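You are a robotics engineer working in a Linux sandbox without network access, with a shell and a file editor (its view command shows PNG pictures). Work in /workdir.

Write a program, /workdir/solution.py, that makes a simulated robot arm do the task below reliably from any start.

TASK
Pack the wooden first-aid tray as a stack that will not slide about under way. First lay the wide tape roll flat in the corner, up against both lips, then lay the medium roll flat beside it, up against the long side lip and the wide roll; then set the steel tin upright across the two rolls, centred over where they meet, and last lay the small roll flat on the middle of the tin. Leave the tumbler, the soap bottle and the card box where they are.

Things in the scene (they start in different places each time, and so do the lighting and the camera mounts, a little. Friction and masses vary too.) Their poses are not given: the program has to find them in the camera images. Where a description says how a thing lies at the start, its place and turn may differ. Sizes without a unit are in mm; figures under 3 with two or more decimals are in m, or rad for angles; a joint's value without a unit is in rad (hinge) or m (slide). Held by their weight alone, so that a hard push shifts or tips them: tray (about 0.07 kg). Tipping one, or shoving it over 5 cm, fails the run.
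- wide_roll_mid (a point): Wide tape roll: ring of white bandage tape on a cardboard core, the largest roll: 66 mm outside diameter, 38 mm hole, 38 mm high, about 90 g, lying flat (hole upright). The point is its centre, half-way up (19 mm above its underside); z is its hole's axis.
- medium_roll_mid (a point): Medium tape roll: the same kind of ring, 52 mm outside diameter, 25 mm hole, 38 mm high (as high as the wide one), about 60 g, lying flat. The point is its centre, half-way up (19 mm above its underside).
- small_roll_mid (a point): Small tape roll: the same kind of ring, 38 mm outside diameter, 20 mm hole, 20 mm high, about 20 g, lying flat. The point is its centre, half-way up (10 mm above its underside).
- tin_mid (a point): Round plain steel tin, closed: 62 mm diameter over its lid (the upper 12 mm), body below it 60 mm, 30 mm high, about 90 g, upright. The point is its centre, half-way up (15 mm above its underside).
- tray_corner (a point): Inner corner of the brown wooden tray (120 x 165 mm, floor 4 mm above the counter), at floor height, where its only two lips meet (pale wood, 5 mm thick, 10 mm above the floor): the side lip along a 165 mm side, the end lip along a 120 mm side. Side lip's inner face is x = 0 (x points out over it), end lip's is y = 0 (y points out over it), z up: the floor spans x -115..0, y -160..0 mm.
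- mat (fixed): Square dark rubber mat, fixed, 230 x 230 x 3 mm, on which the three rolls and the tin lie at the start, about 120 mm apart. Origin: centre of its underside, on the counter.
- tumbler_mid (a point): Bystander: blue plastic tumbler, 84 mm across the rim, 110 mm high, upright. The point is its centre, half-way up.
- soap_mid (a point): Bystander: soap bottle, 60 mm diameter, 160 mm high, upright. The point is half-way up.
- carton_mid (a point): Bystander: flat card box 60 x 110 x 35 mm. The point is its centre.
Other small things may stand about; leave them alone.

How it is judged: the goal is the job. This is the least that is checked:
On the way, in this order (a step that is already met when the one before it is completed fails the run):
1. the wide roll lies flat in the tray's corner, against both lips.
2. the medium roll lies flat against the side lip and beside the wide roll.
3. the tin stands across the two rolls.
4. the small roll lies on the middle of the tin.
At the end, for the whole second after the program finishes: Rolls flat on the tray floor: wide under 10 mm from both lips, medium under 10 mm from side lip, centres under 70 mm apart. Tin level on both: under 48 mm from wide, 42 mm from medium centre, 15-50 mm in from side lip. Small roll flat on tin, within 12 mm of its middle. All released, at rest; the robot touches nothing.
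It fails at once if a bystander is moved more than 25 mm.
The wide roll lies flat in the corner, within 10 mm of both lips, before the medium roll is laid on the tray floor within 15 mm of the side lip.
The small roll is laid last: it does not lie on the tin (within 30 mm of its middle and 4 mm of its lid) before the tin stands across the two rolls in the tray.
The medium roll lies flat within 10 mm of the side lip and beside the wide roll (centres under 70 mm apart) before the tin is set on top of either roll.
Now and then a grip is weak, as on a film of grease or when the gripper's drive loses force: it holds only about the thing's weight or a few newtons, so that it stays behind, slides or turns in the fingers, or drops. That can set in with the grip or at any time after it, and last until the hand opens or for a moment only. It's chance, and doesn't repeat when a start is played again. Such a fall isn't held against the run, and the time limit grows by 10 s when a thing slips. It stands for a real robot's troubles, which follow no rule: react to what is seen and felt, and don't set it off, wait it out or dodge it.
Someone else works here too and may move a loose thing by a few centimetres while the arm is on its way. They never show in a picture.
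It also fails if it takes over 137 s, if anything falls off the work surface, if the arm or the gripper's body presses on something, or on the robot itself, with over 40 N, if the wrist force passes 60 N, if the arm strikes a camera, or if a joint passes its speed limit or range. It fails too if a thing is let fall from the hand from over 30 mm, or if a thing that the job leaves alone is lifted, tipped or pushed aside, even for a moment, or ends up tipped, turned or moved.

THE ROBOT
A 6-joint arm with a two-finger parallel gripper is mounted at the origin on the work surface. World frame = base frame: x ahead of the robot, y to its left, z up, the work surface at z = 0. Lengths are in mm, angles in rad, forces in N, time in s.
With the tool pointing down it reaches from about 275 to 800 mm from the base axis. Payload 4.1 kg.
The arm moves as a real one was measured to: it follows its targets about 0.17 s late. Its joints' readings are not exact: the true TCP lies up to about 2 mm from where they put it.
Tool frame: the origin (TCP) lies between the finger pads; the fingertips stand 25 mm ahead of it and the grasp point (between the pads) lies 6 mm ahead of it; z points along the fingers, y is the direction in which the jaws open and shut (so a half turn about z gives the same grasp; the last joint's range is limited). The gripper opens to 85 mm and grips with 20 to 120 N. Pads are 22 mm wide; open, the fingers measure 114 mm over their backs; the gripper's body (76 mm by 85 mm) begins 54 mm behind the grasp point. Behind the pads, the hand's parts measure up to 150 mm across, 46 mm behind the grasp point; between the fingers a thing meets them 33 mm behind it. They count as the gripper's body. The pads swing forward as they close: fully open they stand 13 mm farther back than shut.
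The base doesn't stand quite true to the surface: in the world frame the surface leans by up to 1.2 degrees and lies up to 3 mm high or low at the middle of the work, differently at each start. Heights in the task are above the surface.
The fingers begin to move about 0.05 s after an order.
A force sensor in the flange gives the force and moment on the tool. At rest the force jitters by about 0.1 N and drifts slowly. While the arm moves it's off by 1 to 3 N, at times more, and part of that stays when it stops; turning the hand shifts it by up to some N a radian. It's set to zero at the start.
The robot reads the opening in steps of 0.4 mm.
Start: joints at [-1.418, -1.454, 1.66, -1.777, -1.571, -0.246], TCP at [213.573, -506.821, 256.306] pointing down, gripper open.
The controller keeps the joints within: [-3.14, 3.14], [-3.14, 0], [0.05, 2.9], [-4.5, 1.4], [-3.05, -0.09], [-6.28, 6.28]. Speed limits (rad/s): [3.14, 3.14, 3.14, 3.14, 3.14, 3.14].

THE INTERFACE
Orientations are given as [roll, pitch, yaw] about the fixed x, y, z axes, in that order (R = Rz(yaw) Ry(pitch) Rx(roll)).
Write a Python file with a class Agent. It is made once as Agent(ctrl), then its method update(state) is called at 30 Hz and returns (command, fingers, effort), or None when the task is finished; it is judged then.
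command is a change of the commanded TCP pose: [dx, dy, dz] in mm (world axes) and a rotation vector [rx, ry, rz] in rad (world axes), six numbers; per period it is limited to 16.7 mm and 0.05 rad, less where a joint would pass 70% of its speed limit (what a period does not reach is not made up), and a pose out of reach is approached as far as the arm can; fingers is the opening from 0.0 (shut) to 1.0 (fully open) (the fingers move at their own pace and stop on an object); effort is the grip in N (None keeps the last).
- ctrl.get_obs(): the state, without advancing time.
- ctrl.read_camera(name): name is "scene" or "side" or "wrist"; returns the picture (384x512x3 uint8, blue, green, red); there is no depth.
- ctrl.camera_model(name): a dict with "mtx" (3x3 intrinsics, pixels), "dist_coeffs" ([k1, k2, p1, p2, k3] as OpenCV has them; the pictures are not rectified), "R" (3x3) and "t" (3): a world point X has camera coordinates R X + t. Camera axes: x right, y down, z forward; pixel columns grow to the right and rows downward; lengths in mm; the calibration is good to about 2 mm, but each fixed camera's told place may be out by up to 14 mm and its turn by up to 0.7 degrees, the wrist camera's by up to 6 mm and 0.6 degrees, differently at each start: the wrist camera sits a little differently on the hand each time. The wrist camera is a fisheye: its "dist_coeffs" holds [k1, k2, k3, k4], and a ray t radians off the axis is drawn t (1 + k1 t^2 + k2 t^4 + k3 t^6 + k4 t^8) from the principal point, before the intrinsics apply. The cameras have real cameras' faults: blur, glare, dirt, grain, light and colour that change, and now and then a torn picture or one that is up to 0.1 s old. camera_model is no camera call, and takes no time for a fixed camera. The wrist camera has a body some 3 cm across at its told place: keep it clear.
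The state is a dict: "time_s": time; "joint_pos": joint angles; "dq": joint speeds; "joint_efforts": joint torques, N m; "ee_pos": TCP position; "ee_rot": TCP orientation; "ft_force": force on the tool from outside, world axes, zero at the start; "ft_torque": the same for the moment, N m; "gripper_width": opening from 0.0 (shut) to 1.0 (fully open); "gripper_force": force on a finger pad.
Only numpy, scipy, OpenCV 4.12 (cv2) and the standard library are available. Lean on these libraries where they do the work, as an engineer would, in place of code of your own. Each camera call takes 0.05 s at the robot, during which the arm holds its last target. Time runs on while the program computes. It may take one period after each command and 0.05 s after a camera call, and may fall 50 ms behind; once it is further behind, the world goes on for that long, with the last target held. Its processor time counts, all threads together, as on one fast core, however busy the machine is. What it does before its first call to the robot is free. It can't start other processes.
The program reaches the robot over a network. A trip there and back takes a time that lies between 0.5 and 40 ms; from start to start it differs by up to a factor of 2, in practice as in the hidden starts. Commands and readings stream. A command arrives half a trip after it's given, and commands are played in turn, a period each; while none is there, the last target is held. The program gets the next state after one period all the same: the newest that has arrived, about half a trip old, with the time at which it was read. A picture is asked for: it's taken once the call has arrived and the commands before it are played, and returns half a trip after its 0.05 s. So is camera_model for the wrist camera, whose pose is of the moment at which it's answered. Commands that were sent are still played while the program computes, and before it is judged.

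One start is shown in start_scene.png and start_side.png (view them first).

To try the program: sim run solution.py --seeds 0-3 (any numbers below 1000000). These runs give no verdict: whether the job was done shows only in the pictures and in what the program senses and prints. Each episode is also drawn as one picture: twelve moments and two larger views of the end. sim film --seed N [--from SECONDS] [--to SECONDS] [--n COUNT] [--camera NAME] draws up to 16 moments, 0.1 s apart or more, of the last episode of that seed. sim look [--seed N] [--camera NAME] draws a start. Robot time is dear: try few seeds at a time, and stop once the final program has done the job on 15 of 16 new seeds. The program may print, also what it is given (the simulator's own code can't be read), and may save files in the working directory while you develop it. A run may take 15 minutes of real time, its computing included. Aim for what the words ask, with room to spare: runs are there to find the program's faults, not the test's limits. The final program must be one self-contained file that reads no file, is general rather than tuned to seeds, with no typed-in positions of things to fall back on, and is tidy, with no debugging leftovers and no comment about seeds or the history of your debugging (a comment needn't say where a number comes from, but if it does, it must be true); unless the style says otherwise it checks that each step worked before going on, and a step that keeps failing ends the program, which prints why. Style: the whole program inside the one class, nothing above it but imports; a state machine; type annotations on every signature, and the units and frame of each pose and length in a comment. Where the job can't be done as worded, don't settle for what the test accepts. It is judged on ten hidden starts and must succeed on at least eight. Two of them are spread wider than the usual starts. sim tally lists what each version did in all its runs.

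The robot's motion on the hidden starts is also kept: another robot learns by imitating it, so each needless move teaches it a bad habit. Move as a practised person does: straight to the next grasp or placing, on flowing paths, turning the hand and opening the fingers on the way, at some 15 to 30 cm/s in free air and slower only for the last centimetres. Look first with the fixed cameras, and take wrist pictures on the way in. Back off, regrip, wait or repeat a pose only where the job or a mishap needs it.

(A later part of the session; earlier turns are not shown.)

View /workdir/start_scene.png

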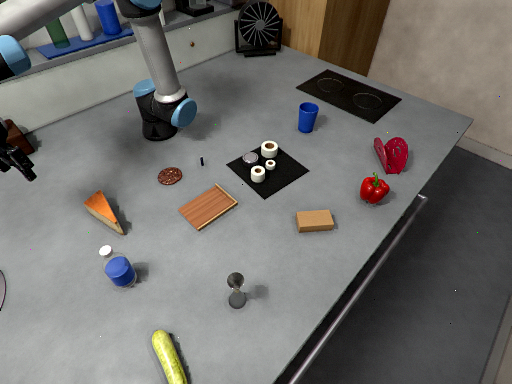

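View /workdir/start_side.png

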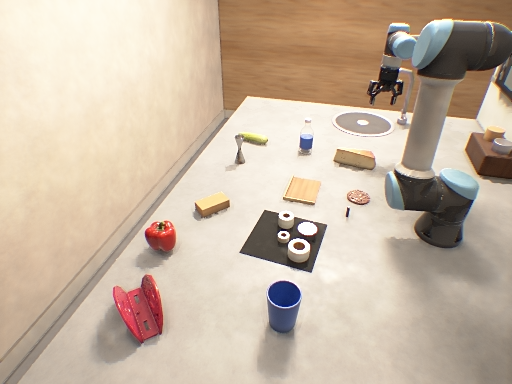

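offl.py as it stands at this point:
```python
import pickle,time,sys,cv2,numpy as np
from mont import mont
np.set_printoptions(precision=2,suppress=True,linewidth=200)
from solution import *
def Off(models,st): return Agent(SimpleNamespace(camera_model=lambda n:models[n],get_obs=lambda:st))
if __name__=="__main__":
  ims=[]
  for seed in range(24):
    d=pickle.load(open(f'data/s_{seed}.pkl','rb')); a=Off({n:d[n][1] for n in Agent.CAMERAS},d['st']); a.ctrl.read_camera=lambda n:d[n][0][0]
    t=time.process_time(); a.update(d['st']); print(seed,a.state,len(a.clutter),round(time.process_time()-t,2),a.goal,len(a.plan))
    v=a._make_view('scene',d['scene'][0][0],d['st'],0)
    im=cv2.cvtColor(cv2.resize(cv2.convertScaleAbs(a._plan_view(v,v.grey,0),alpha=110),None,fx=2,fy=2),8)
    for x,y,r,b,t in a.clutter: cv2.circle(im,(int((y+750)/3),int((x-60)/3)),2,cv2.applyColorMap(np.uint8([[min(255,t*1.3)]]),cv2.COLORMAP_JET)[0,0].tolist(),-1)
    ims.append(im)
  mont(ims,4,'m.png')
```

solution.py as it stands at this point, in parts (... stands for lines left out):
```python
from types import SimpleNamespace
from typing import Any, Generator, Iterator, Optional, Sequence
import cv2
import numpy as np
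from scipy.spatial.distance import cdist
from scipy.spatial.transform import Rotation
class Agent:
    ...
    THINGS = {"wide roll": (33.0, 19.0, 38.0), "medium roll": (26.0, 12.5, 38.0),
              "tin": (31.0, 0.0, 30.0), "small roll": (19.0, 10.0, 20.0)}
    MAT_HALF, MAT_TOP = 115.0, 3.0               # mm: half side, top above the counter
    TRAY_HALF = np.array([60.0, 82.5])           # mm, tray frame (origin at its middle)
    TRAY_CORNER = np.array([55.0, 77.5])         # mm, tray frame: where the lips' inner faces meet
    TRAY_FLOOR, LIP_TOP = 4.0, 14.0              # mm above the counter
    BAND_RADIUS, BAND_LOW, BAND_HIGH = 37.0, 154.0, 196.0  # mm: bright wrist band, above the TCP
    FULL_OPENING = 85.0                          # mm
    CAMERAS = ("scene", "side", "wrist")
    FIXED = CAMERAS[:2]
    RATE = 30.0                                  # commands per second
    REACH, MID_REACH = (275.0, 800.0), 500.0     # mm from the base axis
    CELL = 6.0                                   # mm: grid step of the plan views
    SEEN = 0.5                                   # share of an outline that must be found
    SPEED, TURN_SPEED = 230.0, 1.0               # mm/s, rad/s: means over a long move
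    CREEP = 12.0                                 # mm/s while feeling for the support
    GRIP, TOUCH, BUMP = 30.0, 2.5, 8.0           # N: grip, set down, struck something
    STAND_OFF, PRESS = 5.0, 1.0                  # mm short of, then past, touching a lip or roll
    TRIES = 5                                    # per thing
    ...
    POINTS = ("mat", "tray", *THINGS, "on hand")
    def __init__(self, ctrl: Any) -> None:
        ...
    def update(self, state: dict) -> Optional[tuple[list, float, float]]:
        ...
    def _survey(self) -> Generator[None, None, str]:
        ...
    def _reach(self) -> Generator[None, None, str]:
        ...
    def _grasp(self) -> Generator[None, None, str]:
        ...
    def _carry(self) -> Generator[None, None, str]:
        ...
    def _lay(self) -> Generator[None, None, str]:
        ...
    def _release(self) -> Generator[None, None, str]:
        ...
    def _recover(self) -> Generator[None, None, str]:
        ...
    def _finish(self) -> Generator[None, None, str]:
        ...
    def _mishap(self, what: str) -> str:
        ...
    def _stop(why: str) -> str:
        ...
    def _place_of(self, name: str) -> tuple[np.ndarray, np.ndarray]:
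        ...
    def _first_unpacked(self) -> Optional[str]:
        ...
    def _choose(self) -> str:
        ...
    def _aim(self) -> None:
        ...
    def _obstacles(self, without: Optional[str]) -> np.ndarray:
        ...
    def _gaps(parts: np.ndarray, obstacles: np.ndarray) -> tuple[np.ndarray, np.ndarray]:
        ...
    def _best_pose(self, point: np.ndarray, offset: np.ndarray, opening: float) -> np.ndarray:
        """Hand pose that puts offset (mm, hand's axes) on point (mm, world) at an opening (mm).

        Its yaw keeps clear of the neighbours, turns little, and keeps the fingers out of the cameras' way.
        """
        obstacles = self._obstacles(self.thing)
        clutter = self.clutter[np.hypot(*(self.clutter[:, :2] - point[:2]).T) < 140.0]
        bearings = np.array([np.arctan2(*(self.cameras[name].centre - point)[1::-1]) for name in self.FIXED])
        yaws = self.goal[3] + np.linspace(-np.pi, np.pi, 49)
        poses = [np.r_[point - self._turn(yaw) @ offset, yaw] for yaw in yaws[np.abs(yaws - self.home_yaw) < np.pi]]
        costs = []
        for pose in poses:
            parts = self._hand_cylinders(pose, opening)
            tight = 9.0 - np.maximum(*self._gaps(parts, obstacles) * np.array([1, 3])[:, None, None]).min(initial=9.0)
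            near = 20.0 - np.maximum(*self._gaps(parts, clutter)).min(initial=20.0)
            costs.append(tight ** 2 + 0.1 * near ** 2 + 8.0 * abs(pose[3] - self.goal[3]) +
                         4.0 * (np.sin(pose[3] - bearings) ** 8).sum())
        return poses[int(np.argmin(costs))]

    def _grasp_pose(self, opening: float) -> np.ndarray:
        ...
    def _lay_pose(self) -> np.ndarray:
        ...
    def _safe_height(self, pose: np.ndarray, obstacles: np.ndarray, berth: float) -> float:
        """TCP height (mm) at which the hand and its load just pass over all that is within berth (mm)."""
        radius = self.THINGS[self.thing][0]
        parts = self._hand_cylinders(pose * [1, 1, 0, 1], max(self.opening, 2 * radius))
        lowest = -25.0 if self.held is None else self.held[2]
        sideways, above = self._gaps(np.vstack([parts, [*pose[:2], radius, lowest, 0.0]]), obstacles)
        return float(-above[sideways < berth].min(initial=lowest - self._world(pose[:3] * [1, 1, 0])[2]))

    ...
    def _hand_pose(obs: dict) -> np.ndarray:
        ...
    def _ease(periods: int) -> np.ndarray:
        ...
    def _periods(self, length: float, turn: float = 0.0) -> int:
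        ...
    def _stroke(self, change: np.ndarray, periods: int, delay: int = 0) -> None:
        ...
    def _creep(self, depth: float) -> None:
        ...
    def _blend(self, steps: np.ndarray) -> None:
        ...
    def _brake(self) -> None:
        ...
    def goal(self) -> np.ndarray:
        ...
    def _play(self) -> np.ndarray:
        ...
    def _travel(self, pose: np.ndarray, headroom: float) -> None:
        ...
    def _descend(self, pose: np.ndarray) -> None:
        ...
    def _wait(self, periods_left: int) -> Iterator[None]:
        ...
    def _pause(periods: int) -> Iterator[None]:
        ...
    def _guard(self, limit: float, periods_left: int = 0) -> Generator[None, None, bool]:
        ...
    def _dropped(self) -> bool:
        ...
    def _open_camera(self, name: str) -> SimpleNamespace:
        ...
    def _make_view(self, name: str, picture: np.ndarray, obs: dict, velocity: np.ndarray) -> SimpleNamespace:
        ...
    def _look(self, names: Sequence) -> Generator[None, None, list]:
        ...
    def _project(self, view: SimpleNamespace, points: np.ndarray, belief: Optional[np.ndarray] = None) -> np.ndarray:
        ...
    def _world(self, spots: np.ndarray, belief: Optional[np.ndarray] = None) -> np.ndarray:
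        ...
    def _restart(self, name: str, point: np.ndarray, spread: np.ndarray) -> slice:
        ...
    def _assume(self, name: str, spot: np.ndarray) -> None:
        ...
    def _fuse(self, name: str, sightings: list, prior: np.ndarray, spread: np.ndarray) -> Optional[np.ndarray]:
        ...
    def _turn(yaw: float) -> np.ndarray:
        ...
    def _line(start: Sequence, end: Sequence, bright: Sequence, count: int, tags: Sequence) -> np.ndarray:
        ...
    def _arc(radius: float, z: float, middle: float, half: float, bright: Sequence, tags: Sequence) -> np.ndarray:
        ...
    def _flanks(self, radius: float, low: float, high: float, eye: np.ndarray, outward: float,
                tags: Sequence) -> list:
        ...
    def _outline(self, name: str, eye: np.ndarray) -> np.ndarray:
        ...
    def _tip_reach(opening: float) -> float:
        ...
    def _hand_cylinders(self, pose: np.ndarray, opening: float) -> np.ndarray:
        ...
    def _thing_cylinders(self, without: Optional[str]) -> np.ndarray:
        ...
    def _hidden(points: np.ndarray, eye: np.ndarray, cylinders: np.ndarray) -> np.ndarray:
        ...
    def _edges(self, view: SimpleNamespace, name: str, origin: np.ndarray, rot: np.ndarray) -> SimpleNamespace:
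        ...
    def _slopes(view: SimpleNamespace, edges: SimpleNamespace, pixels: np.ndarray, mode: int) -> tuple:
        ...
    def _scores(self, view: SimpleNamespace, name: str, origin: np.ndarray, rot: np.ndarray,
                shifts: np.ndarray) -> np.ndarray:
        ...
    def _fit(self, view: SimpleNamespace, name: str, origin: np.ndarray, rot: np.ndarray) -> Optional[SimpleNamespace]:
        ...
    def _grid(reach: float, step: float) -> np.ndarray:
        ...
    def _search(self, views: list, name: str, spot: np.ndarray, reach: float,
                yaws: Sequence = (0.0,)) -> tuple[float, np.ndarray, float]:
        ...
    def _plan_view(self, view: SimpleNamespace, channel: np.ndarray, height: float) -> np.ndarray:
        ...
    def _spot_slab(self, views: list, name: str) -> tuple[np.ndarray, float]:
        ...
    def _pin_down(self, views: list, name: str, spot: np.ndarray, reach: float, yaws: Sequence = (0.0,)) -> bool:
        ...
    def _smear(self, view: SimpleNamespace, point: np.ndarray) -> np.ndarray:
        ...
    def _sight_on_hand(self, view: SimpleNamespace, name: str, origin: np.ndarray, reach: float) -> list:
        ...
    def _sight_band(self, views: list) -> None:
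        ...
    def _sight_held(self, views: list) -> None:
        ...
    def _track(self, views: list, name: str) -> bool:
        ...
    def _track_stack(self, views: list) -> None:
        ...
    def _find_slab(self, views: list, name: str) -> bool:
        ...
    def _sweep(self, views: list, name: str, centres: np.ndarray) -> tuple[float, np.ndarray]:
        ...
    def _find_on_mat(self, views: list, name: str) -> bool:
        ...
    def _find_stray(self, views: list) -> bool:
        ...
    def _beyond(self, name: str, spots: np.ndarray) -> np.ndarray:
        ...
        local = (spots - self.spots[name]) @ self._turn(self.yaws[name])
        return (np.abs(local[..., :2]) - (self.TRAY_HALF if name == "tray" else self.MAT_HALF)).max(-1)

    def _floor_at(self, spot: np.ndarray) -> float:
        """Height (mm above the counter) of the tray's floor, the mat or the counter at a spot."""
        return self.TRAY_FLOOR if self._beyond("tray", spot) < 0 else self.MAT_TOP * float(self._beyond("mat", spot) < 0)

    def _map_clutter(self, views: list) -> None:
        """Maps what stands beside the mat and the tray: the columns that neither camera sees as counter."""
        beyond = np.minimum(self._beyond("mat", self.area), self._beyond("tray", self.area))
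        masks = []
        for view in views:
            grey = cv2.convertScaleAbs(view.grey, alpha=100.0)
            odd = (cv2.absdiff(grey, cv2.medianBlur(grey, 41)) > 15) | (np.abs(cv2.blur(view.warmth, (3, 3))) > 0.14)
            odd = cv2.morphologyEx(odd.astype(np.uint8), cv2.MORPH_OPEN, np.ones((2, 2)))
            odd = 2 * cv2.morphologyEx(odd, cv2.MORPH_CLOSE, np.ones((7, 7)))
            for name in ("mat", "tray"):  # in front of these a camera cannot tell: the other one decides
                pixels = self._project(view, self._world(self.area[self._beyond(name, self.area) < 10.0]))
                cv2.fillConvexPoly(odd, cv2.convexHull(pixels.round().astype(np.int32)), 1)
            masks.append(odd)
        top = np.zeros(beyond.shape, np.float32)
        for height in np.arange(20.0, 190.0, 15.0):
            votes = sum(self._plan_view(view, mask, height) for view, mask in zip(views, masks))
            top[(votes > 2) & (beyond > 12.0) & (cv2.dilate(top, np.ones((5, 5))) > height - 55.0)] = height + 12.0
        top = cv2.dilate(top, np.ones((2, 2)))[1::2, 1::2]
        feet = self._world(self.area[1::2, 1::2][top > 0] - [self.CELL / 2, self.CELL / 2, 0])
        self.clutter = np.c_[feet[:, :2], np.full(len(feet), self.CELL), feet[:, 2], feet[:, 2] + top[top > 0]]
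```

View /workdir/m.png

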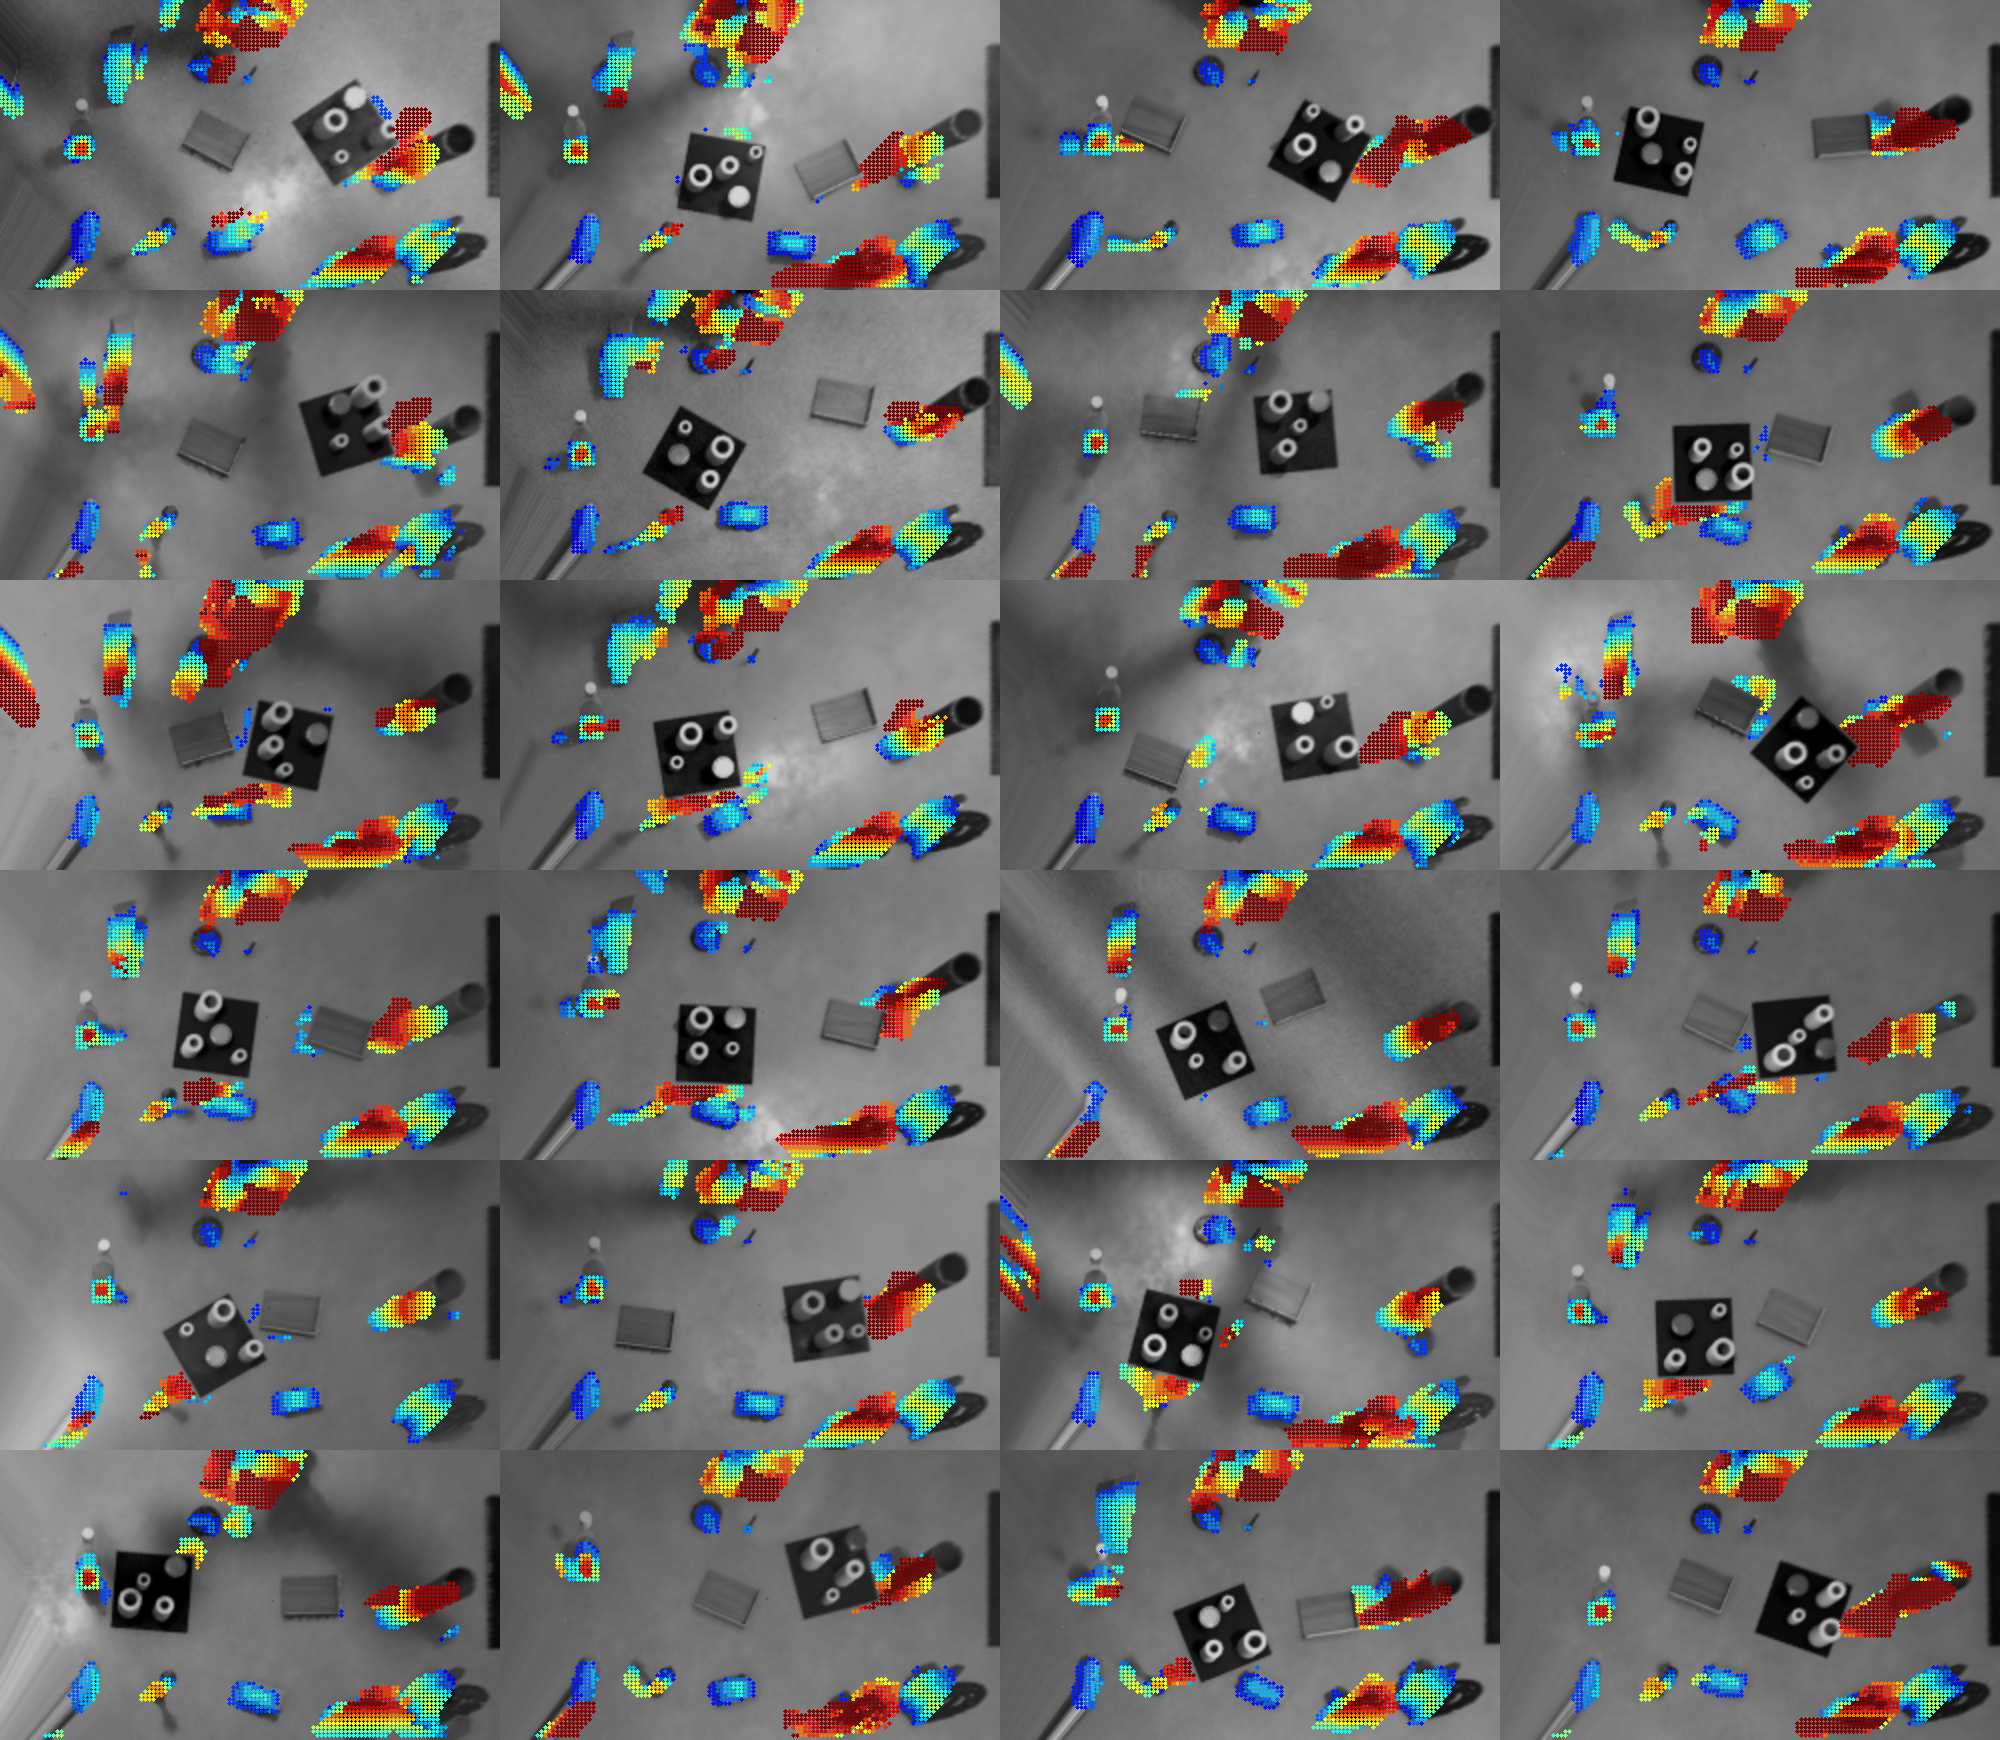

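```bash
cd /workdir; python3 - <<'E'
s=open('solution.py').read()
a=s.index("    def _map_clutter")
s=s[:a]+'''    def _map_clutter(self, views: list) -> None:
        """Maps what stands beside the mat and the tray: the columns that neither camera sees as counter."""
        masks = []
        for view in views:
            grey = cv2.convertScaleAbs(view.grey, alpha=100.0)
            odd = (grey < 0.85 * cv2.medianBlur(grey, 41)) | (np.abs(cv2.blur(view.warmth, (3, 3))) > 0.16)
            odd = cv2.morphologyEx(odd.astype(np.uint8), cv2.MORPH_OPEN, np.ones((2, 2)))
            odd = 2 * cv2.erode(cv2.dilate(odd, np.ones((7, 7))), np.ones((5, 5)))
            for name in ("mat", "tray"):  # in front of these a camera cannot tell: the other one decides
                pixels = self._project(view, self._world(self.area[self._beyond(name, self.area) < 10.0]))
                cv2.fillConvexPoly(odd, cv2.convexHull(pixels.round().astype(np.int32)), 1)
            masks.append(odd)
        beside = np.minimum(self._beyond("mat", self.area), self._beyond("tray", self.area)) > 18.0
        solid, top = beside.copy(), np.zeros(beside.shape)
        for height in np.arange(5.0, 170.0, 15.0):
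            solid &= sum(self._plan_view(view, mask, height) for view, mask in zip(views, masks)) > 2
            top[solid] = height + 12.0
        # The tumbler and the partly clear soap bottle are told by their blue; each is given both shapes.
        blue = beside & np.all([self._plan_view(v, v.warmth, h) < -0.15 for v in views for h in (45, 60, 75)], axis=0)
        _, _, stats, centres = cv2.connectedComponentsWithStats(blue.astype(np.uint8))
        tall = []
        for col, row in centres[1:][stats[1:, cv2.CC_STAT_AREA] > 25].round().astype(int):
            x, y, z = self._world(self.area[row, col])
            tall += [[x, y, 46.0, z, z + 112.0], [x, y, 32.0, z, z + 162.0]]
            cv2.circle(top, (col, row), round(110.0 / self.CELL), 0.0, -1)
        feet = self._world(self.area[top > 25.0])
        self.clutter = np.vstack([np.c_[feet[:, :2], np.full(len(feet), self.CELL), feet[:, 2],
                                        feet[:, 2] + top[top > 25.0]], *tall])
'''
s=s.replace("""        radius = self.THINGS[self.thing][0]
        parts =""","""        radius = self.THINGS[self.thing][0]
        obstacles = obstacles[np.hypot(*(obstacles[:, :2] - pose[:2]).T) < obstacles[:, 2] + 120.0]
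        parts =""").replace("point[:2]).T) < 140.0]","point[:2]).T) < self.clutter[:, 2] + 120.0]")
open('solution.py','w').write(s)
E
sed -i 's|/3)),2,cv2.apply|/3)),int(r/3),cv2.apply|' offl.py; python3 offl.py
```

View /workdir/m.png

```text
0 reach 2368 0.57 [448.68 213.81  92.04  -1.17] 111
1 reach 2383 0.6 [ 604.8  -168.39   85.76   -1.17] 79
2 reach 1975 0.56 [517.14 127.33  90.2   -1.17] 104
3 reach 1879 0.61 [ 439.24 -316.96   87.16   -1.17] 50
4 reach 2244 0.57 [383.46 325.24  90.81  -1.17] 123
5 reach 2617 0.59 [ 554.21 -106.24   86.69   -1.17] 81
6 reach 1690 0.56 [425.36  59.53  88.71  -1.17] 91
7 reach 1673 0.58 [629.24 -49.65  88.26  -1.17] 93
8 reach 2144 0.6 [483.28  61.06  87.5   -1.17] 94
9 reach 2188 0.58 [ 542.5  -194.8    86.42   -1.17] 71
10 reach 1770 0.58 [582.77 244.93  90.44  -1.17] 121
11 reach 1894 0.54 [596.86 101.5   87.77  -1.17] 106
12 reach 2036 0.58 [ 481.7  -138.54   89.24   -0.91] 71
13 reach 2464 0.56 [ 526.94 -166.25   87.58   -1.17] 72
14 reach 1603 0.59 [ 566.68 -211.73   89.39   -1.43] 72
15 reach 1940 0.6 [632.28  66.62  87.99  -1.17] 105
16 reach 1281 0.59 [ 533.76 -101.12   88.74   -1.17] 79
17 reach 1764 0.59 [511.15 149.76  90.48  -1.17] 106
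18 reach 1504 0.58 [ 633.54 -298.06   86.76   -1.17] 78
19 reach 2123 0.57 [ 645.22 -104.43   88.72   -1.17] 89
20 reach 1668 0.61 [ 531.03 -368.08   93.8    -1.17] 66
21 reach 1582 0.6 [391.44 176.5   89.21  -1.17] 104
22 reach 2270 0.57 [652.07 -12.43  87.03  -1.04] 98
23 reach 1655 0.56 [618.1  201.04  87.19  -1.17] 118
```

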